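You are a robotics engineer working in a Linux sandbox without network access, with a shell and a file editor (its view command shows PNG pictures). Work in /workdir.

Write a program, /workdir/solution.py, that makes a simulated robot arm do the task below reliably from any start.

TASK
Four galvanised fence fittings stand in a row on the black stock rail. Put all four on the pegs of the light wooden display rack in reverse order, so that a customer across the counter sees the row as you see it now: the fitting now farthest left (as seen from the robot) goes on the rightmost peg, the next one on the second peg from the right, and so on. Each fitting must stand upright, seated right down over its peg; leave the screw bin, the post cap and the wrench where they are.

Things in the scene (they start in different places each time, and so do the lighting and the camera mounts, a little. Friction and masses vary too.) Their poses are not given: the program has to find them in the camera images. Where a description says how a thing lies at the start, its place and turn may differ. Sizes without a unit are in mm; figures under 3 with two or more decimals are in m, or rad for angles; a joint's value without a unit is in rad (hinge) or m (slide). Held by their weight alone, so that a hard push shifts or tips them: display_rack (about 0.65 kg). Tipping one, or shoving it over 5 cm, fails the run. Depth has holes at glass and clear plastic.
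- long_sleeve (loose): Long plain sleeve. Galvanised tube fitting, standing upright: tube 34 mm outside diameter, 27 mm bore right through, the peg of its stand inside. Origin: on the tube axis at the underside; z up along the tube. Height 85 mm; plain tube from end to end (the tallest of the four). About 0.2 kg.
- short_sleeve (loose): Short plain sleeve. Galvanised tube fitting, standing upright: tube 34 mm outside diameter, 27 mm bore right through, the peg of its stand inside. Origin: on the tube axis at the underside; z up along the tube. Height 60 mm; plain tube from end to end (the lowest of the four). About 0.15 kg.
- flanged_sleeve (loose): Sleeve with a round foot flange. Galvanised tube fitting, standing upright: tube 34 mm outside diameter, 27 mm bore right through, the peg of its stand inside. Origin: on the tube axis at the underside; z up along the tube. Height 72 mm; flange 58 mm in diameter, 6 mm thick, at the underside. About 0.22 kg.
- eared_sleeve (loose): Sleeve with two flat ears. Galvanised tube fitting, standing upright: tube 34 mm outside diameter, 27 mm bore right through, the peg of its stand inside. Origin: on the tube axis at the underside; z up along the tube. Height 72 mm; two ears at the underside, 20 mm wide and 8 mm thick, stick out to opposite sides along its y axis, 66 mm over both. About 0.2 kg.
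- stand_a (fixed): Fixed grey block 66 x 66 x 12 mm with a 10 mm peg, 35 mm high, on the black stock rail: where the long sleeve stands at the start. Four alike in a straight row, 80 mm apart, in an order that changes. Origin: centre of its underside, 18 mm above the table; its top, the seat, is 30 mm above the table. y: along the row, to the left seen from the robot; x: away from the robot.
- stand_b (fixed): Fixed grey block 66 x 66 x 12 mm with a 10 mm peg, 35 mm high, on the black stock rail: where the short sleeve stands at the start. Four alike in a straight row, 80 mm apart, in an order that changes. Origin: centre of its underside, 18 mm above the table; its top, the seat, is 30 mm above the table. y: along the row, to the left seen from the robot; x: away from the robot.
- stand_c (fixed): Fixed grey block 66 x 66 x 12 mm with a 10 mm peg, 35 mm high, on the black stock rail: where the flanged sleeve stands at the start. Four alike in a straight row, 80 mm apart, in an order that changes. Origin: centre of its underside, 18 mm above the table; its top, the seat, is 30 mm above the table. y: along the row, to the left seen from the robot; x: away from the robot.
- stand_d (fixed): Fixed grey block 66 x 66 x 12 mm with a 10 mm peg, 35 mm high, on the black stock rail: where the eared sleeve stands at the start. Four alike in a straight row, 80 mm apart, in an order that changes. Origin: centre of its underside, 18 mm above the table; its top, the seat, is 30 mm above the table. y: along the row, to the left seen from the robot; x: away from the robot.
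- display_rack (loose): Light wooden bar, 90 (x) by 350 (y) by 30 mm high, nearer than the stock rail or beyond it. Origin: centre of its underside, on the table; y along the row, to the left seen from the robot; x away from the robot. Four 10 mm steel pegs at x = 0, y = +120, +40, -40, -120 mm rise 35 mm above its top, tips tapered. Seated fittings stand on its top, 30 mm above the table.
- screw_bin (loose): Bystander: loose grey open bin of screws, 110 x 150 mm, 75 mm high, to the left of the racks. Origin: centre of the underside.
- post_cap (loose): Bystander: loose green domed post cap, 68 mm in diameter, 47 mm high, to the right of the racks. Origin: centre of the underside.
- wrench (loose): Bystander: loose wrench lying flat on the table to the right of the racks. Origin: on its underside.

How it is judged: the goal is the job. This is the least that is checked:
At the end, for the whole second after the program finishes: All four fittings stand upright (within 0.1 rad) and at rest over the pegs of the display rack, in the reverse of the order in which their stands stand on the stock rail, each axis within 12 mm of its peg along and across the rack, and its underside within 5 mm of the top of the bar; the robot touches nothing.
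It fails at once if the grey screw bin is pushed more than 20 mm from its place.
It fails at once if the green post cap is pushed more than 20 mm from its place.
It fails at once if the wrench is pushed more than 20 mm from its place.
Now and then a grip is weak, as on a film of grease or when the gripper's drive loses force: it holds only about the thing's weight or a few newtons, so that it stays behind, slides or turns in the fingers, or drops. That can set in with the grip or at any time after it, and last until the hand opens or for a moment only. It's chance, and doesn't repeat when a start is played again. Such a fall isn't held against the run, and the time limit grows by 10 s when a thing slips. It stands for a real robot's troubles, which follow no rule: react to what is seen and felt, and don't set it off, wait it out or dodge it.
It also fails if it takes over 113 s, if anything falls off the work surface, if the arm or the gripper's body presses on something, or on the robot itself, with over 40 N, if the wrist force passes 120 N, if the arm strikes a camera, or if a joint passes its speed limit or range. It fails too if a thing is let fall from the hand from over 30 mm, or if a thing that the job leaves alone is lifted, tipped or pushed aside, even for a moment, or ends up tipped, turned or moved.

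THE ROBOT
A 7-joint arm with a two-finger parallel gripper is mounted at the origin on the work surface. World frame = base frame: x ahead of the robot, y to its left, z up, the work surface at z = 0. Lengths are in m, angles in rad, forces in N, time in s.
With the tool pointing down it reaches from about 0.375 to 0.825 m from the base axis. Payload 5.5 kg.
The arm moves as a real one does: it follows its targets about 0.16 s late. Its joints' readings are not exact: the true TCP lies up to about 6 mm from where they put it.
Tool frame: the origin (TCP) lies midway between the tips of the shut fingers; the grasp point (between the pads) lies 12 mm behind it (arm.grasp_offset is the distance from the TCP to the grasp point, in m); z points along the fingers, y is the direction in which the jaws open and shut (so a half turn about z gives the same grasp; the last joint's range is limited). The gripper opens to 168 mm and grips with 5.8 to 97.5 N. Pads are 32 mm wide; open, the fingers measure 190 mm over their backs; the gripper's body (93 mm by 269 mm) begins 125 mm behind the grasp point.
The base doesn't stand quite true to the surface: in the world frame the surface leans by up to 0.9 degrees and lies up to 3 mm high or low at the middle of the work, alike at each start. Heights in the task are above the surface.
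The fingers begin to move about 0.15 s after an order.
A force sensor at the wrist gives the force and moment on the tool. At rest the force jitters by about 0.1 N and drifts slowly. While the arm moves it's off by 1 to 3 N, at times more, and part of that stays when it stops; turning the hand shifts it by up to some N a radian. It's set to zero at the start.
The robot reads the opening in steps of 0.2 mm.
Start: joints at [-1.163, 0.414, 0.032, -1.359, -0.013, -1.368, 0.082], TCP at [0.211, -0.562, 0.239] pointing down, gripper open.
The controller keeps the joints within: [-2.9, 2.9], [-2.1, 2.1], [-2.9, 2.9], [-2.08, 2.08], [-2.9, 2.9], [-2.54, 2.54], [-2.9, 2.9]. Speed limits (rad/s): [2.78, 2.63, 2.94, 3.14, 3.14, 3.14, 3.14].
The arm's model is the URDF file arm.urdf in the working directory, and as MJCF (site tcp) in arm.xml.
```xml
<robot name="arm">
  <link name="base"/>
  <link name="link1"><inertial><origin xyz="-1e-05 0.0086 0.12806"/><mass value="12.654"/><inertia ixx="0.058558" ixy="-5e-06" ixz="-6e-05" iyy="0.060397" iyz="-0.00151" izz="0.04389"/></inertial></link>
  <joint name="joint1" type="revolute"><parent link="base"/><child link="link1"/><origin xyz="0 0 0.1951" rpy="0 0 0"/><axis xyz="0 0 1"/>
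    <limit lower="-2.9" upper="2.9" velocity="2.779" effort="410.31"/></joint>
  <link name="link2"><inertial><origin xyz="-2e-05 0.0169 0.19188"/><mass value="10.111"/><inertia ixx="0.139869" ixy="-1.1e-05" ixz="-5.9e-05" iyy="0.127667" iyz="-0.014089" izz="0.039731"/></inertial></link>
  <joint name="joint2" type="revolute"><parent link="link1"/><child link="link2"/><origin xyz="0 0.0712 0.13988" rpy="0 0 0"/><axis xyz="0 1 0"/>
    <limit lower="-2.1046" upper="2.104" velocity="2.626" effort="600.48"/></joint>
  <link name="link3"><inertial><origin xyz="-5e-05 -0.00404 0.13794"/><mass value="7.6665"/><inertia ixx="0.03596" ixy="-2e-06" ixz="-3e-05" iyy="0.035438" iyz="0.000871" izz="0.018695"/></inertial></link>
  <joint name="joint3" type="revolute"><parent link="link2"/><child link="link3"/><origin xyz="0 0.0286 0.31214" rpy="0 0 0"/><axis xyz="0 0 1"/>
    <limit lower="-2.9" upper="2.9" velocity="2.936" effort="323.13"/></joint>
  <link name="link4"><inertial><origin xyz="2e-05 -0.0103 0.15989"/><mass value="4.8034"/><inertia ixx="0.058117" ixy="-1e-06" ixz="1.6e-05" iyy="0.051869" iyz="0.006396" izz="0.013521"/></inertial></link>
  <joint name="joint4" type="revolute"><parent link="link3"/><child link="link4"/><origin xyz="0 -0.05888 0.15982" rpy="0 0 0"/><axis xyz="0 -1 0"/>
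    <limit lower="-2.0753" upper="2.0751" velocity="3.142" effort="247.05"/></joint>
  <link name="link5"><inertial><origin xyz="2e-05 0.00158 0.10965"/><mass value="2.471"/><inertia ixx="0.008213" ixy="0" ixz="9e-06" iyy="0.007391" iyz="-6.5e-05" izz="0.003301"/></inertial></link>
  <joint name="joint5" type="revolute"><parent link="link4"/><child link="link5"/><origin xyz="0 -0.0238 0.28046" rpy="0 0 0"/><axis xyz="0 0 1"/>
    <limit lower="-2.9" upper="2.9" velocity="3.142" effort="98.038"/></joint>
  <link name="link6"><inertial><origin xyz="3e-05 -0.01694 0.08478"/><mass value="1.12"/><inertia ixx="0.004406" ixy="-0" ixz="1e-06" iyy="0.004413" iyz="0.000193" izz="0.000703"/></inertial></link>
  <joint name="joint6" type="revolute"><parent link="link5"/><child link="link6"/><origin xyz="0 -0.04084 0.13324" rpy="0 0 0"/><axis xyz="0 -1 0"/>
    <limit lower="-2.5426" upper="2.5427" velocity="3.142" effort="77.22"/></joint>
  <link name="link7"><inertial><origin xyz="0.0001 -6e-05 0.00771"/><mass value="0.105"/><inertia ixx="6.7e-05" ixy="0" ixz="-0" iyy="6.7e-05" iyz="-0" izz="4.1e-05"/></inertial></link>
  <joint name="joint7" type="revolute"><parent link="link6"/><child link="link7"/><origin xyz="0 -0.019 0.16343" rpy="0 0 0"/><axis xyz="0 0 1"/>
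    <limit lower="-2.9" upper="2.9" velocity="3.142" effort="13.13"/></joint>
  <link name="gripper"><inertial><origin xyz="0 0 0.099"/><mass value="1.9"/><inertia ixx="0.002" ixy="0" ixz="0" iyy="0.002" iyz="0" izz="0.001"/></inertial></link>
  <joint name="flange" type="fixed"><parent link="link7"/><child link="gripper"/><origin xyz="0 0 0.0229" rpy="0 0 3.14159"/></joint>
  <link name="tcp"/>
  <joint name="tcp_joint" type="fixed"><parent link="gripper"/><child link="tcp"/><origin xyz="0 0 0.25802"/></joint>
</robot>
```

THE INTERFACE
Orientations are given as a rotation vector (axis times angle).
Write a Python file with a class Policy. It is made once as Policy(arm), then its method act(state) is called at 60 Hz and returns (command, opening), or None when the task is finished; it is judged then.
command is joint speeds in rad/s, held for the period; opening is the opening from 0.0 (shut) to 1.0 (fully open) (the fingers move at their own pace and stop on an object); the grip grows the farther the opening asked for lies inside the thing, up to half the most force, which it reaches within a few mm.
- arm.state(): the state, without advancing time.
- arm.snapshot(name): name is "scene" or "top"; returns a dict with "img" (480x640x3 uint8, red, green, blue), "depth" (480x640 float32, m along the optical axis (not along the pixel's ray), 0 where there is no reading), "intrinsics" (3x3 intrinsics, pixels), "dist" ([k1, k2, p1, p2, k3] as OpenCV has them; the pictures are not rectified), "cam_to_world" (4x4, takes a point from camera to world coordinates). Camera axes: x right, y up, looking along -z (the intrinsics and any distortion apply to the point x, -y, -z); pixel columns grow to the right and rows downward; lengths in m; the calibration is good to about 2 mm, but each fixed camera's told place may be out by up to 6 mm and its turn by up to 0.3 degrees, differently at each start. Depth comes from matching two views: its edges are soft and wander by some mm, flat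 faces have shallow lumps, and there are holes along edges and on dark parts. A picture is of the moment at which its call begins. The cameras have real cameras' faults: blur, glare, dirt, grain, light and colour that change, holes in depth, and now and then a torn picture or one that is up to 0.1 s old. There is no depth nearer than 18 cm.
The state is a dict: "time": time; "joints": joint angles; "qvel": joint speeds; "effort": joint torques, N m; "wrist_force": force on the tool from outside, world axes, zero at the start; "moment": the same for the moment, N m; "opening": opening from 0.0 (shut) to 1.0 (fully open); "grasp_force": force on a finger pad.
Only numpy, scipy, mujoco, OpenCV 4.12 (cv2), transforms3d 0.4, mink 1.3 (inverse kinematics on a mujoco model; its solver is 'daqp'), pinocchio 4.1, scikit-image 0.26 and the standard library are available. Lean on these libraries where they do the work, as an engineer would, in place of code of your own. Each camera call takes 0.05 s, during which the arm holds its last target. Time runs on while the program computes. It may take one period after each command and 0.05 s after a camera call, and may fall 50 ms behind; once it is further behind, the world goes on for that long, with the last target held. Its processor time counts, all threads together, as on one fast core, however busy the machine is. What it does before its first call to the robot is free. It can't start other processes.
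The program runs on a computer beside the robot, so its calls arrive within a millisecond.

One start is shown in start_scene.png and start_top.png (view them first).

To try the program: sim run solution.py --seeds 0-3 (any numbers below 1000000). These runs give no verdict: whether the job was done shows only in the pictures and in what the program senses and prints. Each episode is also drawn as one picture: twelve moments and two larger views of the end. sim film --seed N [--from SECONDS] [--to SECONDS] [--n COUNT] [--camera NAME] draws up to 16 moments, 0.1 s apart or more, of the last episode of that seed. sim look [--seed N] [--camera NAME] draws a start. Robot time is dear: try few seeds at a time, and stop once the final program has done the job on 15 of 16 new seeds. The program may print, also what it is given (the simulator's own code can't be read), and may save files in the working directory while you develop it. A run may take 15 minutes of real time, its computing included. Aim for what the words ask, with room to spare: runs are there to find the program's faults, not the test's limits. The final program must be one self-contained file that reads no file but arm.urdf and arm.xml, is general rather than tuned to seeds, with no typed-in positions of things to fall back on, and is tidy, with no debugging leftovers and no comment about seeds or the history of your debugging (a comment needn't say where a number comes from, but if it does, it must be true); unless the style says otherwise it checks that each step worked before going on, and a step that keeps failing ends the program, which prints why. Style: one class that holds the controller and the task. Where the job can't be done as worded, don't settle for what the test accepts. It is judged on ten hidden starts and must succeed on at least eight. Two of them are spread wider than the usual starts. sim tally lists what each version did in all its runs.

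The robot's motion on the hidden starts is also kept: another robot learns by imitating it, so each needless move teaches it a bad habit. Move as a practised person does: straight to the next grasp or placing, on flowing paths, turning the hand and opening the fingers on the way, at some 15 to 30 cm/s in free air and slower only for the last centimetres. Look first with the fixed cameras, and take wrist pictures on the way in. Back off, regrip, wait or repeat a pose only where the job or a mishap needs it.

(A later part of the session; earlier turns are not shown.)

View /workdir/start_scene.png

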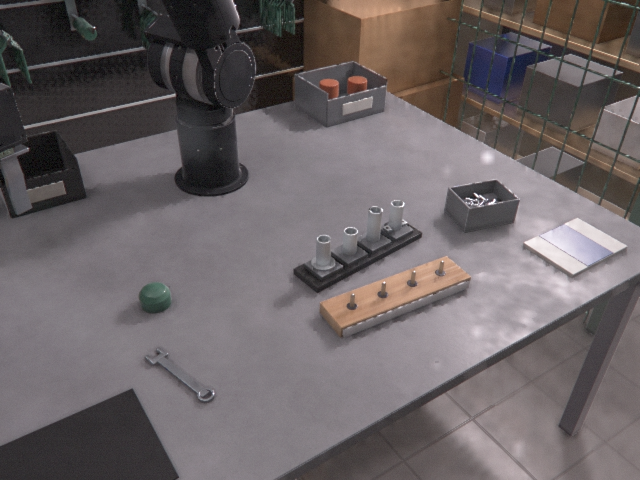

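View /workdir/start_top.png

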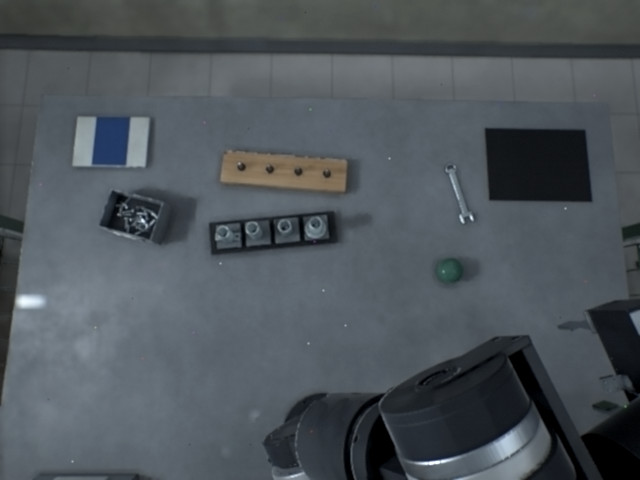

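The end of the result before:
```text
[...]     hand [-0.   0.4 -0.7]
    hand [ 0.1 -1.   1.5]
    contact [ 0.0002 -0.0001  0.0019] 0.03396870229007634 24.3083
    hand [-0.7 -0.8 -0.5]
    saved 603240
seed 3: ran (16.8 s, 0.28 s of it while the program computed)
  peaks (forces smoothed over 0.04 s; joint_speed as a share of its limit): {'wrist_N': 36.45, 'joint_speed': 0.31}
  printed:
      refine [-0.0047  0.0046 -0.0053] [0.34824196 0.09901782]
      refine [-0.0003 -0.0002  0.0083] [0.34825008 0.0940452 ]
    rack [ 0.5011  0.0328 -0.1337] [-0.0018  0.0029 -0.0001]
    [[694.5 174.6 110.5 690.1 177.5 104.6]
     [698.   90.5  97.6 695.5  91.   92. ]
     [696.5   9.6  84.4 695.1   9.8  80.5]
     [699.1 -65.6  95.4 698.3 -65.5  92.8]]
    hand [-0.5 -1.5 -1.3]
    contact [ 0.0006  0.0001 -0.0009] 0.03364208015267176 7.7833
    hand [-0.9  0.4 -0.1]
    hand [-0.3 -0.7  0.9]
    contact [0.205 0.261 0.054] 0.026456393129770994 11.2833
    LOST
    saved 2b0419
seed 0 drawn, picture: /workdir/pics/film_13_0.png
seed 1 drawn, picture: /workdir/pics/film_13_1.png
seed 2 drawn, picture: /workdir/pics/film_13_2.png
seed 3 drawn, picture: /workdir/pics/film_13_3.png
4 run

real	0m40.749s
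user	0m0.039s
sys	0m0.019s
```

```bash
cd /workdir; cat > tr.py <<'E'
import pickle,numpy as np,sys
np.set_printoptions(precision=1,suppress=True,linewidth=200,floatmode='fixed')
d=pickle.load(open(f'data/r{sys.argv[1]}.pkl','rb'));a,b,k=map(float,sys.argv[2:5])
for l in [l for l in d['log'] if a<=l['time']<=b][::int(k)]:
    print('%.2f'%l['time'],l['p']*1000,(l['pt']-l['p'])*1000,'F',l['wrist_force'],'M*10',l['moment']*10,'%.1f %.1f'%(l['opening']*168,l['grasp_force']),l['tag'])
E
python tr.py 0 3.7 5.2 2; echo; python tr.py 3 10.2 11.5 2; echo; python tr.py 1 3.6 8.8 5
```

View /workdir/pics/film_13_0.png

View /workdir/pics/film_13_3.png

```text
3.71 [469.4 -38.5  75.4] [-0.9 -0.1 -1.4] F [ 2.0 -1.1 -0.4] M*10 [-0.1 -1.0  0.0] 66.0 0.0 settle
3.74 [469.5 -38.6  75.4] [-1.0 -0.0 -1.4] F [ 2.0 -1.1 -0.2] M*10 [-0.2 -0.9  0.1] 66.0 0.0 settle
3.77 [469.5 -38.6  75.4] [-1.0  0.0 -1.4] F [ 2.0 -1.0 -0.2] M*10 [-0.1 -0.9  0.0] 66.0 0.0 settle
3.81 [469.5 -38.7  75.4] [-1.0  0.1 -1.4] F [ 2.0 -1.1 -0.4] M*10 [-0.2 -0.9 -0.0] 66.0 0.0 settle
3.84 [469.5 -38.7  75.3] [-1.0  0.1 -1.3] F [ 2.0 -1.0 -0.2] M*10 [-0.2 -0.8  0.1] 66.0 0.0 settle
3.88 [469.4 -37.0  82.1] [-0.9  0.2 -1.3] F [ 2.1 -1.0 -0.2] M*10 [ 0.1 -0.9 -0.0] 66.0 0.0 close
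3.96 [469.2 -37.1  81.8] [-0.7  0.3 -1.1] F [ 2.0 -0.9 -0.2] M*10 [-0.1 -0.8  0.0] 66.0 0.0 close
3.99 [469.1 -37.2  81.7] [-0.6  0.2 -1.4] F [ 1.9 -0.7 -0.1] M*10 [-0.2 -0.9 -0.1] 66.0 0.0 close
4.03 [469.0 -37.2  81.6] [-0.5 -0.0 -2.2] F [ 1.8 -0.8 -0.1] M*10 [ 0.0 -0.8  0.1] 66.0 0.0 close
4.06 [469.0 -37.2  81.4] [-0.5 -0.3 -3.3] F [ 1.8 -0.8  0.1] M*10 [-0.0 -0.8 -0.0] 66.0 0.0 close
4.09 [469.2 -37.3  81.3] [-0.7 -0.6 -4.5] F [ 1.8 -0.8 -0.1] M*10 [ 0.1 -0.6  0.0] 65.2 0.0 close
4.12 [469.5 -37.4  81.0] [-1.0 -0.8 -5.5] F [ 2.1 -1.2  0.2] M*10 [-0.1 -1.0  0.2] 61.2 0.0 close
4.16 [469.8 -37.6  80.5] [-1.3 -0.9 -5.9] F [ 2.3 -1.4  0.2] M*10 [-0.1 -1.0  0.1] 55.5 0.0 close
4.19 [470.0 -37.7  79.7] [-1.5 -0.9 -5.6] F [ 2.4 -1.2  0.2] M*10 [-0.2 -1.2  0.0] 49.2 0.0 close
4.22 [469.9 -37.8  78.7] [-1.4 -0.8 -4.7] F [ 2.5 -1.3  0.1] M*10 [-0.1 -1.2  0.3] 42.3 0.0 close
4.26 [469.9 -38.0  77.7] [-1.4 -0.6 -3.7] F [ 9.1 -3.1  0.7] M*10 [ -2.4 -11.2   0.0] 35.1 0.6 close
4.29 [469.8 -38.1  77.1] [-1.3 -0.5 -3.1] F [-2.6 10.1 88.2] M*10 [26.5  9.4 -2.0] 33.2 48.8 close
4.33 [469.8 -38.2  76.9] [-1.3 -0.4 -2.9] F [-3.9 11.5 93.1] M*10 [31.3 19.6 -3.2] 33.2 48.7 carry
4.36 [469.8 -38.2  76.9] [-1.3 -0.4 -2.7] F [-4.1 12.9 92.4] M*10 [34.7 19.2 -2.9] 33.2 48.7 carry
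4.39 [469.8 -38.2  76.9] [-1.3 -0.4 -2.2] F [-5.7 12.8 94.4] M*10 [34.7 24.2 -3.3] 33.2 48.7 carry
4.42 [469.8 -38.3  76.9] [-1.3 -0.4 -1.3] F [-5.9 13.6 95.1] M*10 [36.6 24.9 -3.2] 33.2 48.7 carry
4.46 [469.9 -38.3  76.7] [-1.4 -0.3  0.5] F [14.1 -2.8 -0.4] M*10 [ -3.6 -19.1  -0.8] 32.3 48.2 carry
4.49 [470.1 -38.4  76.3] [-1.6 -0.2  3.1] F [4.7 0.4 4.6] M*10 [ 1.5 -4.0  0.2] 32.5 20.6 carry
4.53 [469.8 -38.6  76.0] [-1.3  0.0  6.5] F [ 1.6 -0.9  1.2] M*10 [ 0.1 -2.1  0.2] 32.5 16.2 carry
4.56 [469.7 -38.8  76.0] [-1.2  0.2 10.4] F [ 1.7 -0.9 -0.2] M*10 [ 0.2 -1.2  0.2] 32.5 15.3 carry
4.59 [469.6 -38.9  76.0] [-1.1  0.3 15.1] F [ 4.7 -1.0 -1.8] M*10 [-0.2 -5.4  0.1] 32.5 15.1 carry
4.62 [468.3 -39.0  76.3] [ 0.2  0.4 20.2] F [ 3.5 -1.5 -3.1] M*10 [-0.5 -3.3  0.0] 32.5 15.1 carry
4.66 [466.3 -39.0  77.5] [ 2.2  0.4 25.2] F [ 1.7 -1.3 -3.9] M*10 [-0.2 -0.9 -0.1] 32.5 15.1 carry
4.69 [464.9 -38.9  79.9] [ 3.7  0.5 29.8] F [ 0.6 -1.5 -3.8] M*10 [-0.1 -0.2 -0.0] 32.5 15.1 carry
4.72 [464.4 -38.9  83.6] [ 4.5  0.8 33.9] F [ 1.1 -0.9 -3.9] M*10 [ 0.1 -0.1  0.0] 32.5 15.0 carry
4.76 [464.7 -39.0  88.4] [ 4.8  1.7 37.2] F [ 1.1 -1.4 -3.3] M*10 [ 0.2 -0.0 -0.1] 32.5 15.0 carry
4.79 [465.2 -39.1  94.2] [ 5.2  3.2 39.5] F [ 1.5 -1.2 -3.3] M*10 [-0.2 -0.4 -0.0] 32.5 15.0 carry
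4.83 [465.8 -39.1 100.7] [ 6.1  5.4 40.8] F [ 1.9 -1.3 -3.4] M*10 [-0.5 -0.6 -0.1] 32.5 15.0 carry
4.86 [466.5 -38.9 107.9] [ 7.5  8.1 40.8] F [ 1.8 -2.1 -2.6] M*10 [-0.6 -0.1 -0.1] 32.5 15.0 carry
4.89 [467.4 -38.4 115.4] [ 9.1 11.2 39.4] F [ 1.4 -2.0 -1.7] M*10 [-0.7  0.4  0.3] 31.7 13.9 carry
4.92 [468.6 -37.5 123.3] [ 7.9 10.2 31.7] F [ 1.5 -1.7  0.1] M*10 [-1.0 -0.2  0.2] 24.8 0.0 lost
4.96 [470.4 -36.1 131.1] [ 6.1  8.8 24.1] F [ 1.2 -1.7  1.1] M*10 [-1.0 -0.0  0.0] 21.4 0.0 lost
4.99 [472.8 -34.3 138.4] [ 3.7  7.1 17.5] F [ 2.8 -1.0  2.2] M*10 [-0.1 -0.8  0.0] 19.8 0.0 lost
5.03 [475.3 -32.5 144.4] [ 1.2  5.3 12.7] F [ 3.3 -0.7  2.4] M*10 [ 0.5 -1.9 -0.0] 18.8 0.0 lost
5.06 [477.2 -31.0 148.8] [-0.7  3.8 10.3] F [ 3.5 -1.1  2.0] M*10 [ 0.4 -2.8  0.0] 18.5 0.0 lost
5.09 [477.9 -29.8 151.7] [-1.4  2.6 10.0] F [ 3.0 -0.2  1.2] M*10 [ 0.6 -2.3 -0.1] 18.1 0.0 lost
5.12 [477.6 -28.9 153.6] [-1.1  1.7 11.6] F [ 2.0 -0.5  0.4] M*10 [ 0.6 -1.7  0.1] 18.1 0.0 lost
5.16 [476.8 -28.3 155.0] [-0.3  1.1 14.5] F [ 1.6 -1.0 -0.9] M*10 [ 0.3 -1.2  0.1] 18.1 0.0 lost
5.19 [475.8 -28.0 156.4] [ 0.7  0.8 18.2] F [ 1.6 -1.4 -1.1] M*10 [ 0.2 -0.9 -0.1] 18.0 0.0 lost

10.20 [693.1 175.9  82.0] [-0.8  0.1 -1.5] F [ 0.0 -0.4 -0.1] M*10 [ 0.4 -0.3  0.1] 66.0 0.0 settle
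10.28 [692.8 175.8  82.0] [-0.5 -0.0 -1.2] F [ 0.0 -0.6 -0.1] M*10 [ 0.2 -0.1  0.0] 66.0 0.0 close
10.32 [692.7 175.8  81.8] [-0.5 -0.0 -1.0] F [-0.0 -0.5 -0.3] M*10 [ 0.4 -0.1  0.0] 66.0 0.0 close
10.35 [692.6 175.8  81.7] [-0.4 -0.0 -0.9] F [-0.0 -0.5 -0.4] M*10 [ 0.3 -0.1 -0.1] 66.0 0.0 close
10.38 [692.6 175.8  81.6] [-0.3 -0.0 -0.7] F [-0.1 -0.4 -0.4] M*10 [ 0.3 -0.1 -0.1] 66.0 0.0 close
10.42 [692.5 175.8  81.5] [-0.3 -0.0 -0.6] F [-0.2 -0.5 -0.4] M*10 [ 0.3 -0.2  0.1] 66.0 0.0 close
10.45 [692.4 175.8  81.4] [-0.2 -0.0 -0.6] F [-0.1 -0.4 -0.5] M*10 [ 0.3 -0.3  0.1] 63.5 0.0 close
10.48 [692.4 175.8  81.3] [-0.2  0.0 -0.5] F [-0.2 -0.4 -0.5] M*10 [ 0.3 -0.2  0.1] 58.6 0.0 close
10.52 [692.4 175.8  81.3] [-0.2  0.0 -0.5] F [-0.1 -0.4 -0.3] M*10 [ 0.4 -0.2  0.0] 52.4 0.0 close
10.55 [692.3 175.8  81.2] [-0.1  0.0 -0.4] F [-0.1 -0.3 -0.4] M*10 [ 0.3 -0.2 -0.0] 45.7 0.0 close
10.58 [692.3 175.7  81.2] [-0.1  0.1 -0.4] F [ 0.1 -0.3 -0.5] M*10 [ 0.2 -0.1 -0.1] 38.7 0.0 close
10.62 [692.4 175.7  81.2] [-0.2  0.0 -0.4] F [-2.7 -1.7  3.7] M*10 [-1.2  5.7  0.1] 33.5 49.0 close
10.65 [692.4 175.7  81.2] [-0.2  0.0 -0.4] F [0.3 0.1 1.7] M*10 [ 1.4 -1.3  0.0] 33.5 48.7 close
10.68 [692.4 175.7  81.2] [-0.2  0.0 -0.3] F [ 0.8 -0.1  0.4] M*10 [ 1.1 -3.0  0.1] 33.5 48.7 carry
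10.72 [692.4 175.7  81.2] [-0.2  0.0 -0.0] F [ 0.8 -0.4 -0.2] M*10 [ 0.7 -2.6  0.2] 33.5 48.7 carry
10.75 [692.3 175.7  81.2] [-0.1  0.0  0.6] F [ 0.7 -0.4 -0.6] M*10 [ 0.5 -2.4  0.0] 33.5 48.7 carry
10.78 [692.3 175.7  81.2] [-0.1  0.0  1.8] F [ 0.5 -0.4 -1.0] M*10 [ 0.2 -2.2 -0.0] 33.5 48.7 carry
10.82 [692.3 175.7  81.2] [-0.1  0.0  3.8] F [-0.0  0.2  0.3] M*10 [ 1.0 -0.9 -4.0] 32.5 38.3 carry
10.85 [692.3 175.8  81.2] [-0.1  0.0  6.5] F [ 0.3 -0.3 -0.7] M*10 [ 0.4 -1.2  0.1] 32.5 14.9 carry
10.88 [692.3 175.8  81.2] [-0.1  0.0  9.9] F [ 0.2 -0.5 -1.1] M*10 [ 0.2 -1.2  0.1] 32.7 11.6 carry
10.92 [692.3 175.8  81.4] [-0.1 -0.0 14.1] F [ 0.4 -0.3 -2.0] M*10 [ 0.6 -0.6 -0.1] 32.7 11.0 carry
10.95 [692.0 175.7  81.9] [ 0.2  0.1 18.6] F [ 0.8 -0.0 -2.6] M*10 [ 0.5 -2.2 -0.0] 32.7 10.8 carry
10.98 [691.4 175.6  83.0] [ 0.8  0.2 23.4] F [ 0.6 -0.6 -3.2] M*10 [ 0.5 -1.7  0.1] 32.7 10.8 carry
11.02 [690.8 175.4  85.1] [ 1.3  0.3 27.9] F [ 0.2 -0.5 -3.4] M*10 [ 0.3 -1.3 -0.1] 32.7 10.8 carry
11.05 [690.6 175.3  88.3] [ 1.5  0.2 32.1] F [-0.1 -0.2 -3.3] M*10 [ 0.3 -1.2 -0.2] 32.7 10.8 carry
11.08 [690.5 175.3  92.6] [ 1.0 -0.4 35.7] F [ 0.2  0.2 -4.3] M*10 [ 0.4 -1.3  0.2] 32.7 10.8 carry
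11.12 [690.7 175.3  98.1] [ 0.0 -1.5 38.4] F [-0.0  0.1 -3.7] M*10 [ 0.4  0.7 -0.0] 32.7 10.8 carry
11.15 [690.9 175.4 104.5] [-1.5 -3.2 39.9] F [-0.1 -0.6 -3.1] M*10 [ 0.3  0.7 -0.0] 32.7 10.8 carry
11.18 [691.1 175.4 111.6] [-3.7 -5.6 40.3] F [ 0.6  0.9 -2.6] M*10 [ 0.5  0.2 -0.0] 32.7 10.8 carry
11.22 [691.2 175.3 119.1] [-6.2 -8.7 39.4] F [ 0.2 -0.1 -0.9] M*10 [ 0.6 -0.3  0.1] 32.5 10.8 carry
11.25 [690.9 175.2 126.8] [ -8.9 -12.4  37.4] F [ 0.3  0.6 -1.3] M*10 [ 0.5 -0.4  0.0] 32.3 10.6 carry
11.28 [690.1 174.9 134.5] [ -9.9 -14.2  32.4] F [ 0.6  0.4 -0.4] M*10 [ 1.4 -1.1 -0.0] 26.5 0.0 lost
11.32 [688.9 174.1 141.9] [ -8.7 -13.4  25.1] F [0.2 1.1 0.1] M*10 [ 1.8 -1.2 -0.0] 22.2 0.0 lost
11.35 [687.3 172.6 149.0] [ -7.0 -11.9  18.5] F [-1.5  0.4 -0.5] M*10 [ 0.7  1.6 -0.0] 20.1 0.0 lost
11.38 [686.3 170.8 155.8] [ -6.0 -10.1  12.6] F [-0.3  0.4  2.1] M*10 [ 0.8  0.5 -0.1] 19.1 0.0 lost
11.42 [685.7 168.8 161.7] [-5.5 -8.2  8.3] F [ 0.2 -0.5  2.1] M*10 [ 0.1  0.1 -0.1] 18.5 0.0 lost
11.45 [685.3 166.9 166.2] [-5.0 -6.3  6.0] F [-0.7 -0.6  2.1] M*10 [-0.2  0.0  0.1] 18.3 0.0 lost
11.48 [684.7 165.2 169.4] [-4.4 -4.6  6.0] F [-0.7 -0.7  1.3] M*10 [-0.4  0.1  0.1] 18.1 0.0 lost

3.61 [700.1 -47.2 114.4] [ -0.6  -0.6 -24.9] F [ 0.6  0.3 -1.2] M*10 [ 0.6 -1.2 -0.0] 66.0 0.0 go
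3.69 [700.3 -47.1 102.4] [ -0.8  -0.7 -21.8] F [-0.7 -0.6 -1.0] M*10 [-0.0 -0.4  0.1] 66.0 0.0 go
3.77 [700.1 -47.0  91.8] [ -0.6  -0.9 -16.3] F [-0.1  0.6 -0.6] M*10 [ 0.4 -0.1  0.1] 66.0 0.0 go
3.86 [699.8 -47.7  83.3] [-0.3 -0.2 -9.2] F [-0.5 -0.1 -1.2] M*10 [ 0.1 -0.2 -0.1] 66.0 0.0 go
3.94 [699.5 -48.7  77.9] [-0.0  0.8 -3.9] F [-0.7 -0.4 -1.5] M*10 [-0.0 -0.1  0.1] 66.0 0.0 settle
4.03 [699.7 -49.2  75.8] [-0.2  1.4 -1.8] F [-0.9 -0.2 -0.7] M*10 [ 0.1 -0.1 -0.1] 66.0 0.0 settle
4.11 [700.1 -49.1  75.5] [-0.7  1.2 -1.5] F [-0.1  0.0 -0.3] M*10 [ 0.2 -0.2 -0.0] 66.0 0.0 settle
4.19 [700.3 -48.5  75.5] [-0.8  0.7 -1.5] F [-0.4 -0.1 -0.1] M*10 [ 0.2 -0.3 -0.0] 66.0 0.0 settle
4.28 [700.2 -48.2  75.5] [-0.8  0.4 -1.5] F [-0.3 -0.1 -0.0] M*10 [ 0.2 -0.2  0.0] 66.0 0.0 settle
4.41 [695.6 -44.7  68.5] [-0.3  0.1 -0.7] F [-0.6 -0.1  0.1] M*10 [ 0.2 -0.2 -0.1] 66.0 0.0 close
4.49 [695.5 -44.7  68.2] [ 1.2 -1.0  1.6] F [-0.4 -0.0 -0.1] M*10 [ 0.3 -0.3 -0.0] 66.0 0.0 close
4.58 [695.4 -44.8  67.9] [ 3.2 -2.4  4.9] F [-1.0 -0.2 -0.7] M*10 [ 0.2  0.7 -0.0] 58.6 0.0 close
4.66 [697.1 -44.9  69.4] [ 2.3 -2.9  4.6] F [-0.4 -0.4 -0.7] M*10 [ 0.2  0.0 -0.1] 42.3 0.0 close
4.74 [699.3 -45.0  72.1] [ 0.2 -2.9  1.9] F [-0.3 -0.1 -2.3] M*10 [ 0.3  0.4 -0.1] 32.3 48.6 close
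4.83 [700.5 -45.1  73.5] [-1.0 -2.7  0.8] F [ 0.2  0.0 -2.6] M*10 [ 0.2 -0.9 -0.1] 32.3 48.6 carry
4.91 [700.2 -45.5  74.0] [-0.7 -2.4  3.2] F [-0.4 -0.0 -3.0] M*10 [ 0.3 -0.3 -0.1] 32.3 48.6 carry
4.99 [699.4 -46.2  74.5] [ 0.1 -1.6  9.9] F [-0.5 -0.4 -3.0] M*10 [ 0.1 -0.2 -0.1] 32.3 48.6 carry
5.08 [698.3 -46.9  76.1] [ 1.2 -0.9 20.4] F [-0.6 -0.1 -4.5] M*10 [ 0.1 -0.4 -0.0] 32.3 48.6 carry
5.16 [697.4 -47.4  82.3] [ 1.8 -0.2 31.3] F [-0.8 -0.8 -5.1] M*10 [ 0.1 -0.1 -0.0] 32.3 48.6 carry
5.24 [697.8 -47.6  95.1] [-0.3  2.5 38.6] F [-0.2  0.4 -5.4] M*10 [ 0.0 -0.2 -0.1] 32.3 48.6 carry
5.33 [698.3 -47.7 113.1] [-5.6  9.3 38.8] F [-0.6 -0.4 -3.1] M*10 [ 0.2 -1.0 -0.0] 32.3 48.6 carry
5.41 [697.1 -47.1 132.4] [-12.5  19.9  32.3] F [-0.0 -2.1 -3.2] M*10 [-1.6 -1.5 -0.1] 32.3 48.6 carry
5.49 [693.2 -42.1 149.9] [-20.3  31.0  22.8] F [ 0.6 -2.6 -2.7] M*10 [-3.0 -0.8  0.0] 32.3 48.6 carry
5.58 [687.6 -30.5 164.4] [-28.7  38.9  11.2] F [ 2.2 -1.7 -1.0] M*10 [-1.9 -2.3  0.1] 32.3 48.6 carry
5.66 [676.0 -14.1 173.1] [-31.7  42.7   2.9] F [ 2.2 -1.3 -1.5] M*10 [-1.0 -2.9 -0.2] 32.3 48.6 carry
5.74 [660.0   5.2 177.0] [-30.3  43.7  -1.0] F [-1.0 -0.0 -2.4] M*10 [-0.4  0.2 -0.1] 32.3 48.6 carry
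5.83 [645.3  25.7 178.4] [-30.4  43.5  -2.4] F [-0.9 -0.1 -2.7] M*10 [ 0.2 -0.4  0.1] 32.3 48.6 carry
5.91 [630.7  46.3 178.9] [-30.3  43.2  -2.9] F [-1.3  0.6 -3.3] M*10 [ 0.5 -0.4  0.0] 32.3 48.6 carry
5.99 [616.1  66.7 179.0] [-30.4  43.0  -3.0] F [-1.5 -1.1 -2.7] M*10 [ 0.2 -0.2 -0.1] 32.3 48.6 carry
6.08 [601.5  87.1 179.0] [-30.5  43.0  -3.0] F [-0.2 -1.3 -1.8] M*10 [ 0.3 -0.3 -0.2] 32.3 48.6 carry
6.16 [587.0 107.4 179.0] [-30.6  42.9  -3.0] F [ 0.1  0.0 -3.4] M*10 [ 0.2 -0.2 -0.2] 32.3 48.6 carry
6.24 [572.5 127.7 179.0] [-30.7  42.8  -3.0] F [-0.9  0.5 -2.1] M*10 [ 0.3 -0.3 -0.1] 32.3 48.6 carry
6.33 [558.0 148.1 179.1] [-30.7  42.7  -3.8] F [-1.4 -0.6 -3.7] M*10 [ 0.4 -0.2 -0.1] 32.3 48.6 carry
6.41 [543.6 168.2 178.9] [-30.0  41.5  -7.8] F [-0.4  0.4 -1.8] M*10 [ 0.3  0.1 -0.1] 32.3 48.6 carry
6.49 [529.7 188.2 177.7] [-26.9  36.4 -15.5] F [-1.0 -0.4 -2.5] M*10 [ 0.9  0.4 -0.2] 32.3 48.6 carry
6.58 [517.2 206.6 173.6] [-21.3  27.7 -24.7] F [-2.5  1.1 -0.8] M*10 [ 1.9  0.9 -0.2] 32.3 48.6 carry
6.66 [507.1 221.3 165.4] [-14.6  17.7 -31.5] F [-2.7  0.5 -3.0] M*10 [ 2.1  1.9 -0.0] 32.3 48.6 carry
6.74 [500.3 231.4 154.6] [ -8.9   9.0 -32.7] F [-2.0  0.4 -1.4] M*10 [ 2.4  1.2 -0.2] 32.3 48.6 carry
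6.83 [496.3 236.5 141.8] [ -4.9   4.1 -27.3] F [-2.0  0.9 -4.0] M*10 [ 1.8  0.9 -0.2] 32.3 48.6 carry
6.91 [494.3 238.0 129.7] [ -3.0   2.6 -19.7] F [-2.0  0.0 -4.0] M*10 [ 0.8  0.8 -0.1] 32.3 48.6 carry
6.99 [493.7 238.0 120.2] [ -2.4   2.6 -13.9] F [-0.9 -0.4 -3.8] M*10 [ 0.4 -0.2 -0.2] 32.3 48.6 carry
7.08 [493.4 237.8 113.5] [ -2.1   2.8 -10.9] F [-1.0 -0.6 -2.9] M*10 [-0.2 -0.2 -0.2] 32.3 48.6 carry
7.16 [493.3 238.4 108.5] [-1.9  2.2 -9.8] F [-1.1 -0.0 -3.1] M*10 [ 0.0 -0.4 -0.1] 32.3 48.6 carry
7.24 [493.0 239.3 104.3] [-1.6  1.2 -9.3] F [-1.0 -0.6 -3.1] M*10 [ 0.4 -0.1 -0.1] 32.3 48.6 carry
7.33 [492.5 240.1 100.3] [-1.2  0.5 -9.0] F [-1.2 -0.6 -2.6] M*10 [ 0.5 -0.2 -0.1] 32.3 48.6 carry
7.41 [492.2 240.5  96.2] [-0.9  0.1 -8.6] F [-1.2 -0.7 -2.6] M*10 [ 0.4 -0.2 -0.2] 32.3 48.6 carry
7.49 [491.9 240.7  92.1] [-0.6 -0.1 -8.4] F [-0.9 -0.5 -2.4] M*10 [ 0.3 -0.2 -0.1] 32.3 48.6 carry
7.58 [491.8 240.8  88.2] [-0.5 -0.2 -8.1] F [-1.1 -0.5 -2.8] M*10 [ 0.4 -0.2 -0.1] 32.3 48.6 carry
7.66 [491.7 240.9  84.3] [-0.4 -0.3 -7.3] F [-1.3 -0.8 -2.6] M*10 [ 0.3 -0.3 -0.2] 32.3 48.6 carry
7.74 [491.5 240.9  80.6] [-0.2 -0.4 -5.3] F [-1.0 -0.7 -2.3] M*10 [ 0.3 -0.4 -0.1] 32.3 48.6 carry
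7.83 [491.3 240.9  77.6] [ 0.0 -0.3 -3.4] F [-1.2  0.0 -2.7] M*10 [ 0.3 -0.3 -0.2] 32.3 48.6 carry
7.91 [491.3 240.9  75.8] [ 0.1 -0.4 -2.5] F [-1.0 -0.6 -3.0] M*10 [ 0.2 -0.1 -0.2] 32.3 48.6 carry
7.99 [491.4 241.1  74.8] [-0.1 -0.6 -2.5] F [-0.8 -0.4 -2.4] M*10 [ 0.4 -0.1  0.0] 32.3 48.6 carry
8.07 [491.6 241.3  73.9] [-0.3 -0.7 -2.6] F [-1.1 -0.2 -2.5] M*10 [ 0.2 -0.4 -0.0] 32.3 48.6 carry
8.16 [491.6 241.3  73.0] [-0.3 -0.8 -2.6] F [-0.6 -0.3 -2.8] M*10 [ 0.3 -0.1 -0.2] 32.3 48.6 carry
8.24 [491.5 241.3  71.9] [-0.2 -0.8 -2.3] F [-1.2 -0.0 -2.9] M*10 [ 0.5 -0.0 -0.1] 32.3 48.6 carry
8.32 [491.5 241.2  70.9] [-0.2 -0.6 -1.7] F [-1.0 -0.4 -2.8] M*10 [ 0.2 -0.3 -0.1] 32.3 48.6 carry
8.41 [491.5 241.1  70.2] [-0.2 -0.6 -1.2] F [-0.9 -0.4 -2.8] M*10 [ 0.2 -0.1 -0.2] 32.3 48.6 carry
8.49 [491.5 241.1  69.7] [-0.2 -0.5  0.2] F [-0.7 -0.2 -3.0] M*10 [ 0.5 -0.5 -0.2] 32.3 48.6 release
8.62 [491.7 241.5  70.5] [-0.2 -0.5  0.2] F [-0.6 -0.2  0.5] M*10 [ 0.3 -0.5 -0.1] 34.9 0.0 release
8.71 [491.7 241.5  70.5] [-0.2 -0.5  0.5] F [-1.0 -0.5  0.1] M*10 [ 0.1 -0.2 -0.1] 49.3 0.0 go
8.79 [491.7 241.5  70.5] [-0.2 -0.5  2.5] F [-1.0 -0.3  0.1] M*10 [ 0.1 -0.2 -0.2] 62.5 0.0 go
```

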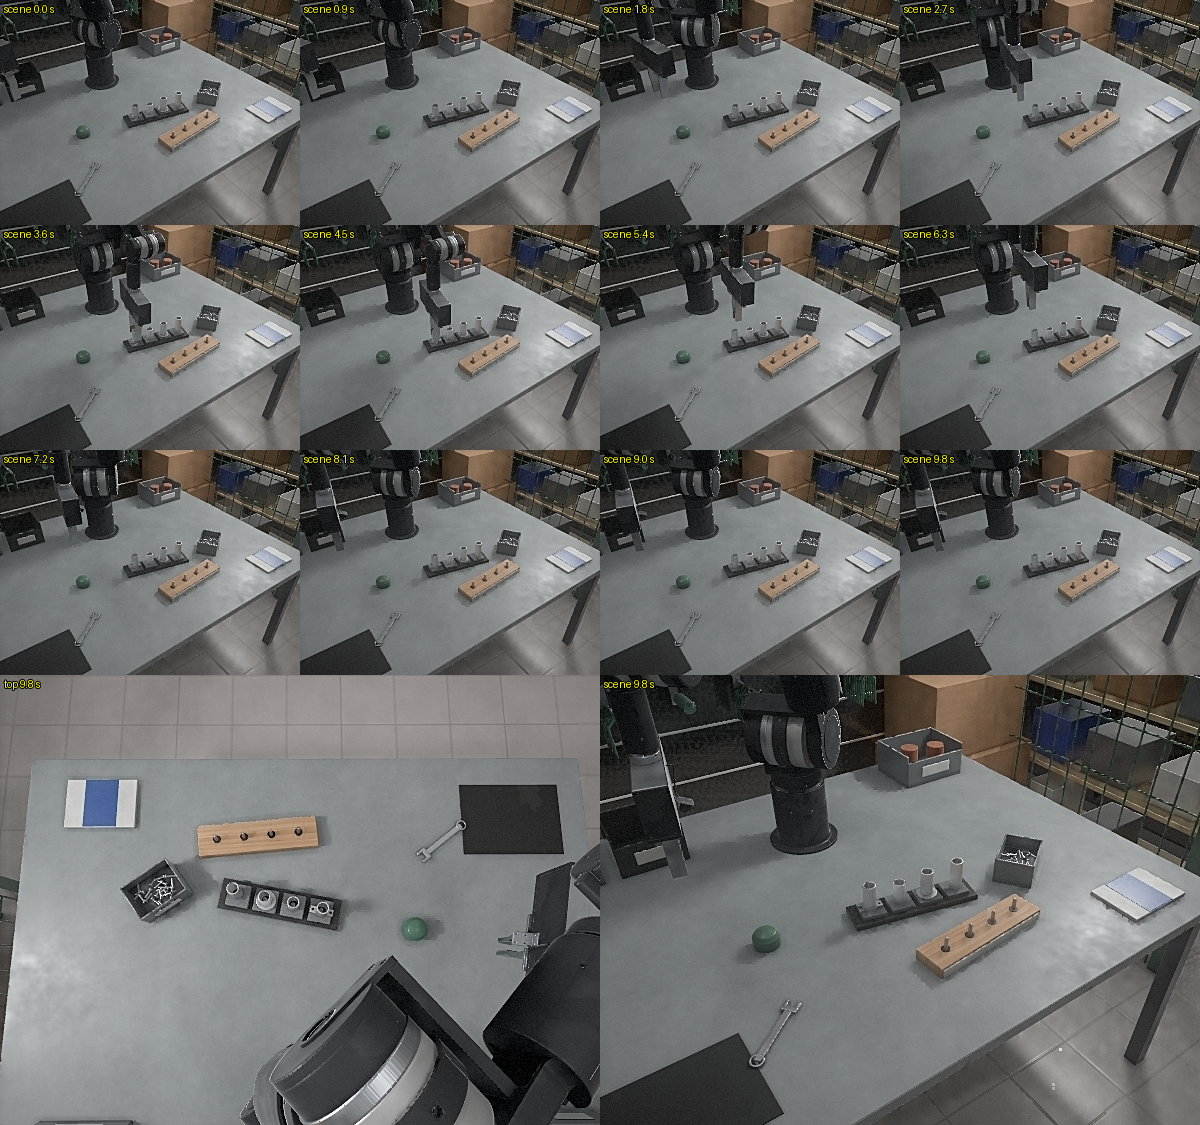

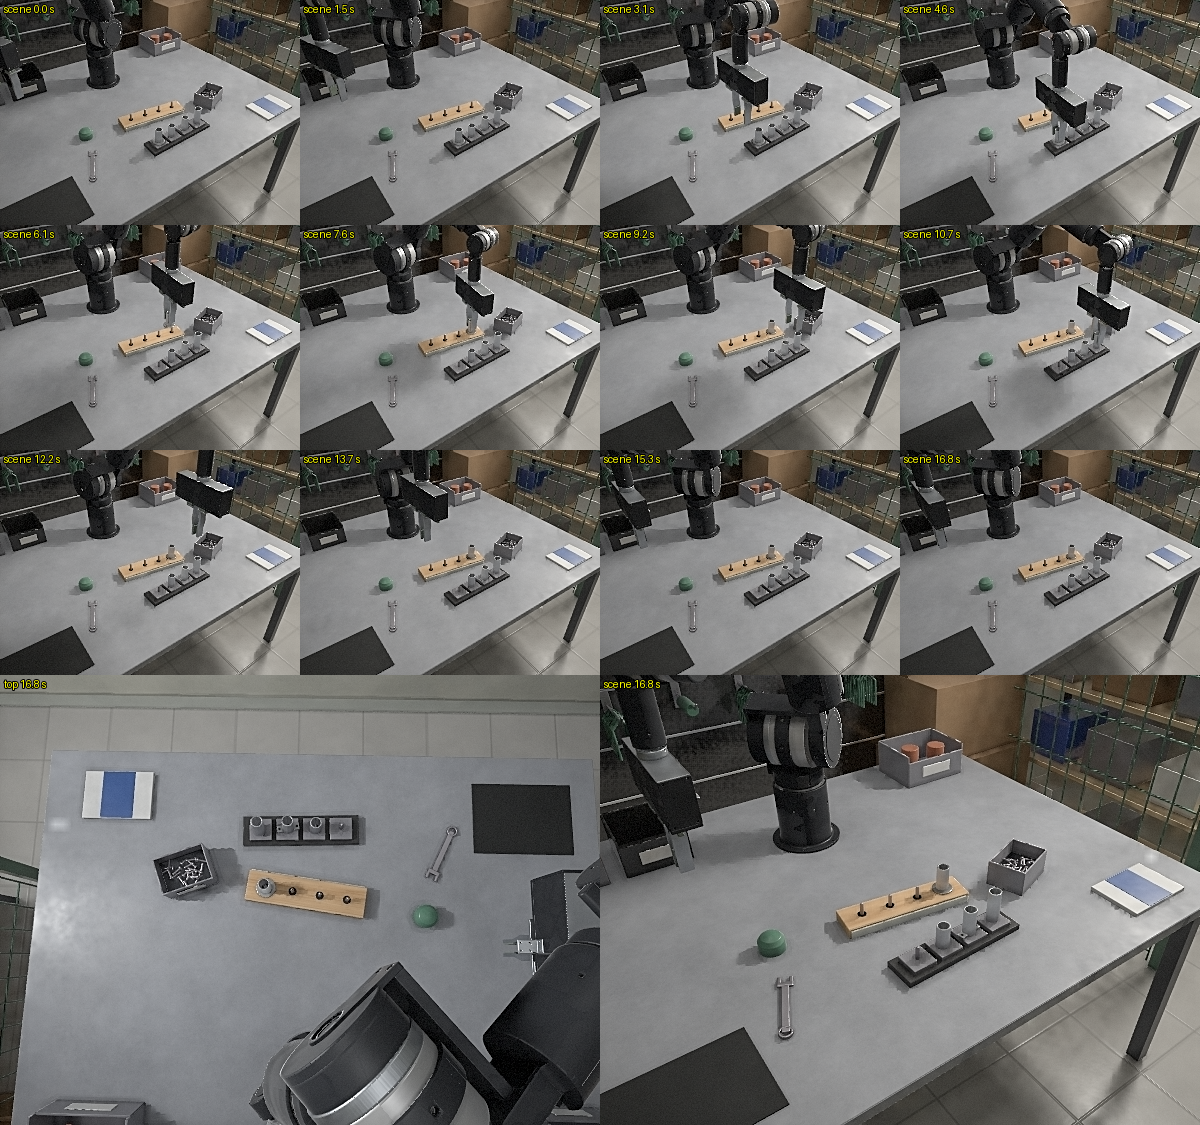

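```bash
cd /workdir; python tr.py 2 7.18 7.6 1; echo;python tr.py 1 14.27 14.7 1; cat > idn.py <<'E'
import pickle,numpy as np
from scipy import signal,optimize
np.set_printoptions(precision=4,suppress=True,linewidth=200)
for r in (1,2):
  L=pickle.load(open(f'data/r{r}.pkl','rb'))['log'];t=np.array([l['time'] for l in L]);qt=np.array([l['qt'] for l in L]);q=np.array([l['joints'] for l in L])
  T=np.arange(t[1],t[-1],1/240)
  for j in (0,1,3,5,6):
    def f(p):
        u=np.interp(T-p[0],t[1:],qt[:-1,j])-qt[0,j]
        b,a=signal.bilinear([1],[p[2],p[1],1],240);return np.interp(t[1:],T,signal.lfilter(b,a,u))+qt[0,j]-q[1:,j]
    o=optimize.least_squares(f,[.06,.1,.002],bounds=(0,1));print(r,j+1,o.x,'lag %.3f'%(o.x[0]+o.x[1]),'rms mrad %.2f'%(o.fun.std()*1e3))
E
python idn.py
cat > g.py <<'E'
import pickle,numpy as np,cv2
d=pickle.load(open('data/r0.pkl','rb'))['shots']
a=[s for n,t,s in d if n=='top'][-1]['img'][180:400,470:640];b=[s for n,t,s in d if n=='scene'][-1]['img'][20:240,0:170]
cv2.imwrite('/tmp/a.png',cv2.resize((255*(np.hstack([a,b])[...,::-1]/255)**.6).astype(np.uint8),None,fx=4,fy=4,interpolation=cv2.INTER_CUBIC))
E
python g.py
```

View /tmp/a.png

```text
7.19 [660.8 143.3  69.1] [-0.4  0.0 -2.6] F [-0.3 -0.5 -1.9] M*10 [ 0.3 -0.1  0.1] 33.8 48.7 carry
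7.21 [660.9 143.3  68.9] [-0.4  0.0 -2.6] F [-0.4 -0.4 -1.9] M*10 [ 0.2 -0.3  0.1] 33.8 48.7 carry
7.22 [660.9 143.3  68.7] [-0.5 -0.0 -2.6] F [-0.5 -0.4 -1.9] M*10 [ 0.3 -0.1  0.1] 33.8 48.7 carry
7.24 [661.0 143.4  68.6] [-0.5 -0.0 -2.7] F [-0.5 -0.6 -1.8] M*10 [ 0.4 -0.3  0.0] 33.8 48.7 carry
7.26 [661.0 143.3  68.4] [-0.5  0.0  0.0] F [-2.4 -1.3  7.7] M*10 [-1.7  4.9  0.0] 33.8 48.7 release
7.28 [661.0 143.3  68.4] [-0.5  0.0  0.0] F [-3.1 -0.1 14.7] M*10 [ 2.1  7.1 -0.0] 33.8 48.7 release
7.29 [661.0 143.3  68.4] [-0.5  0.1  0.1] F [-3.8  1.1 19.0] M*10 [ 4.6  9.3 -0.0] 33.8 48.7 release
7.31 [661.0 143.3  68.3] [-0.5  0.1  0.1] F [-3.5  1.3 18.8] M*10 [ 4.9  8.7 -0.1] 33.8 48.7 release
7.33 [661.0 143.3  68.4] [-0.5  0.1  0.1] F [-3.0  0.8 17.6] M*10 [ 3.8  7.2 -0.0] 33.8 48.7 release
7.34 [661.0 143.3  68.4] [-0.5  0.1  0.1] F [-2.8  0.8 17.0] M*10 [ 3.5  5.8 -0.0] 33.8 48.7 release
7.36 [661.3 141.6  69.0] [-0.5  0.1  0.1] F [-2.3  0.9 16.4] M*10 [3.8 5.0 0.1] 33.8 48.7 release
7.42 [661.2 141.6  69.0] [-0.5  0.1  0.1] F [ 0.3 -0.2  5.6] M*10 [ 0.9 -1.8  0.2] 34.8 2.4 release
7.44 [661.1 141.6  68.9] [-0.4  0.1  0.2] F [-1.5 -1.0 -1.0] M*10 [-0.2  0.8  0.1] 36.4 0.0 release
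7.46 [661.2 141.6  68.9] [-0.4  0.1  0.1] F [-0.4 -0.3 -0.2] M*10 [ 0.3 -0.3  0.1] 38.7 0.0 release
7.47 [661.2 141.7  68.9] [-0.4  0.0  0.1] F [-0.3 -0.3  1.3] M*10 [ 0.5 -0.7  0.2] 41.3 0.0 go
7.49 [661.1 141.7  68.9] [-0.4  0.0  0.3] F [-0.7 -0.5 -0.3] M*10 [ 0.2 -0.1  0.0] 44.3 0.0 go
7.51 [661.1 141.7  68.9] [-0.4  0.0  0.4] F [-0.7 -0.5 -0.4] M*10 [ 0.2 -0.1  0.1] 47.5 0.0 go
7.53 [661.1 141.7  68.9] [-0.4  0.0  0.5] F [-0.1 -0.2  0.9] M*10 [ 0.5 -0.6  0.1] 50.8 0.0 go
7.54 [661.1 141.7  68.9] [-0.3  0.0  0.8] F [-0.7 -0.5 -0.1] M*10 [ 0.1 -0.1 -0.1] 54.2 0.0 go
7.56 [661.1 141.7  68.9] [-0.3  0.0  1.2] F [-0.7 -0.5 -0.2] M*10 [ 0.3 -0.0  0.1] 57.5 0.0 go
7.58 [661.1 141.7  68.9] [-0.3 -0.0  1.7] F [-0.3 -0.4  0.3] M*10 [ 0.3 -0.5  0.1] 60.1 0.0 go
7.59 [661.1 141.7  68.9] [-0.3  0.0  2.4] F [-0.6 -0.4  0.2] M*10 [ 0.1 -0.3  0.3] 61.7 0.0 go

14.28 [483.0   0.7  68.8] [-0.4 -0.0 -2.4] F [-1.0 -0.3 -1.0] M*10 [ 0.0 -0.1 -0.2] 32.5 48.7 carry
14.29 [483.1   0.7  68.6] [-0.4 -0.0 -2.5] F [-0.9 -0.1 -0.8] M*10 [ 0.2 -0.2 -0.2] 32.5 48.7 carry
14.31 [483.1   0.7  68.5] [-0.5 -0.0 -2.5] F [-0.9 -0.4 -1.0] M*10 [ 0.2 -0.2 -0.2] 32.5 48.7 carry
14.32 [483.2   0.7  68.3] [-0.5 -0.0 -2.5] F [-1.0 -0.3 -0.9] M*10 [ 0.1 -0.2 -0.2] 32.5 48.7 carry
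14.34 [483.2   0.7  68.2] [-0.6 -0.0  0.0] F [-1.4 -0.2  3.4] M*10 [-0.3  1.5 -0.1] 32.5 48.7 release
14.36 [483.2   0.7  68.1] [-0.6  0.0  0.1] F [-3.9  0.7 20.5] M*10 [ 3.8  8.2 -0.2] 32.5 48.7 release
14.38 [483.2   0.7  68.0] [-0.6  0.0  0.1] F [-4.6  2.2 30.0] M*10 [ 7.3 10.6 -0.2] 32.5 48.7 release
14.39 [483.2   0.7  68.0] [-0.6  0.0  0.2] F [-4.7  2.6 32.6] M*10 [ 8.8 11.4 -0.3] 32.5 48.7 release
14.41 [483.2   0.7  68.0] [-0.6  0.0  0.2] F [-5.2  2.5 31.9] M*10 [ 8.2 12.3 -0.3] 32.5 48.7 release
14.43 [483.2   0.7  68.0] [-0.6  0.0  0.2] F [-5.2  2.3 32.8] M*10 [ 7.9 13.2 -0.3] 32.5 48.7 release
14.44 [483.1   0.7  67.6] [-0.6  0.0  0.2] F [-5.7  2.3 32.7] M*10 [ 7.7 13.8 -0.3] 32.5 48.7 release
14.51 [483.1   0.7  67.6] [-0.7  0.0  0.2] F [ 2.2 -0.5  0.6] M*10 [-0.2 -4.1 -0.2] 33.3 0.3 release
14.53 [483.0   0.7  67.5] [-0.5  0.0  0.3] F [-2.1 -0.3 -2.6] M*10 [-0.0  0.7 -0.2] 34.9 0.0 release
14.54 [483.1   0.7  67.5] [-0.6  0.0  0.3] F [ 0.2 -0.3  1.3] M*10 [ 0.1 -1.7 -0.2] 37.2 0.0 release
14.56 [483.0   0.7  67.5] [-0.6 -0.0  0.3] F [-1.0  0.1 -0.3] M*10 [ 0.4 -0.2 -0.1] 39.8 0.0 release
14.57 [483.0   0.7  67.5] [-0.6 -0.0  0.3] F [-1.7 -0.3 -0.4] M*10 [-0.0  0.8 -0.1] 43.0 0.0 go
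14.59 [483.1   0.8  67.5] [-0.6 -0.0  0.4] F [-0.0 -0.1  0.8] M*10 [ 0.4 -1.0 -0.1] 46.1 0.0 go
14.61 [483.1   0.8  67.5] [-0.6 -0.0  0.5] F [-1.6 -0.3 -0.3] M*10 [0.1 0.4 0.1] 49.3 0.0 go
14.62 [483.1   0.8  67.5] [-0.6 -0.0  0.7] F [-0.6 -0.2  0.2] M*10 [ 0.3 -0.4 -0.3] 52.7 0.0 go
14.64 [483.1   0.8  67.5] [-0.6 -0.1  1.0] F [-0.9 -0.1  0.4] M*10 [ 0.3 -0.3  0.1] 56.2 0.0 go
14.66 [483.1   0.8  67.5] [-0.6 -0.1  1.4] F [-1.1 -0.3 -0.2] M*10 [-0.0  0.1 -0.1] 59.1 0.0 go
14.68 [483.1   0.8  67.5] [-0.6 -0.1  1.9] F [-0.7 -0.2  0.1] M*10 [ 0.2 -0.3 -0.1] 61.2 0.0 go
14.69 [483.1   0.8  67.5] [-0.6 -0.1  2.6] F [-0.9 -0.4 -0.0] M*10 [ 0.1 -0.2 -0.2] 62.5 0.0 go
1 1 [0.0671 0.0867 0.0028] lag 0.154 rms mrad 1.93
1 2 [0.0685 0.0923 0.004 ] lag 0.161 rms mrad 2.17
1 4 [0.0826 0.0761 0.    ] lag 0.159 rms mrad 1.87
1 6 [0.0702 0.0921 0.    ] lag 0.162 rms mrad 2.14
1 7 [0.0573 0.097  0.    ] lag 0.154 rms mrad 1.02
2 1 [0.0565 0.0992 0.0035] lag 0.156 rms mrad 2.05
2 2 [0.0422 0.115  0.0065] lag 0.157 rms mrad 2.25
2 4 [0.0818 0.0757 0.    ] lag 0.158 rms mrad 1.41
2 6 [0.0667 0.0966 0.0001] lag 0.163 rms mrad 1.77
2 7 [0.0567 0.0964 0.    ] lag 0.153 rms mrad 1.23
```

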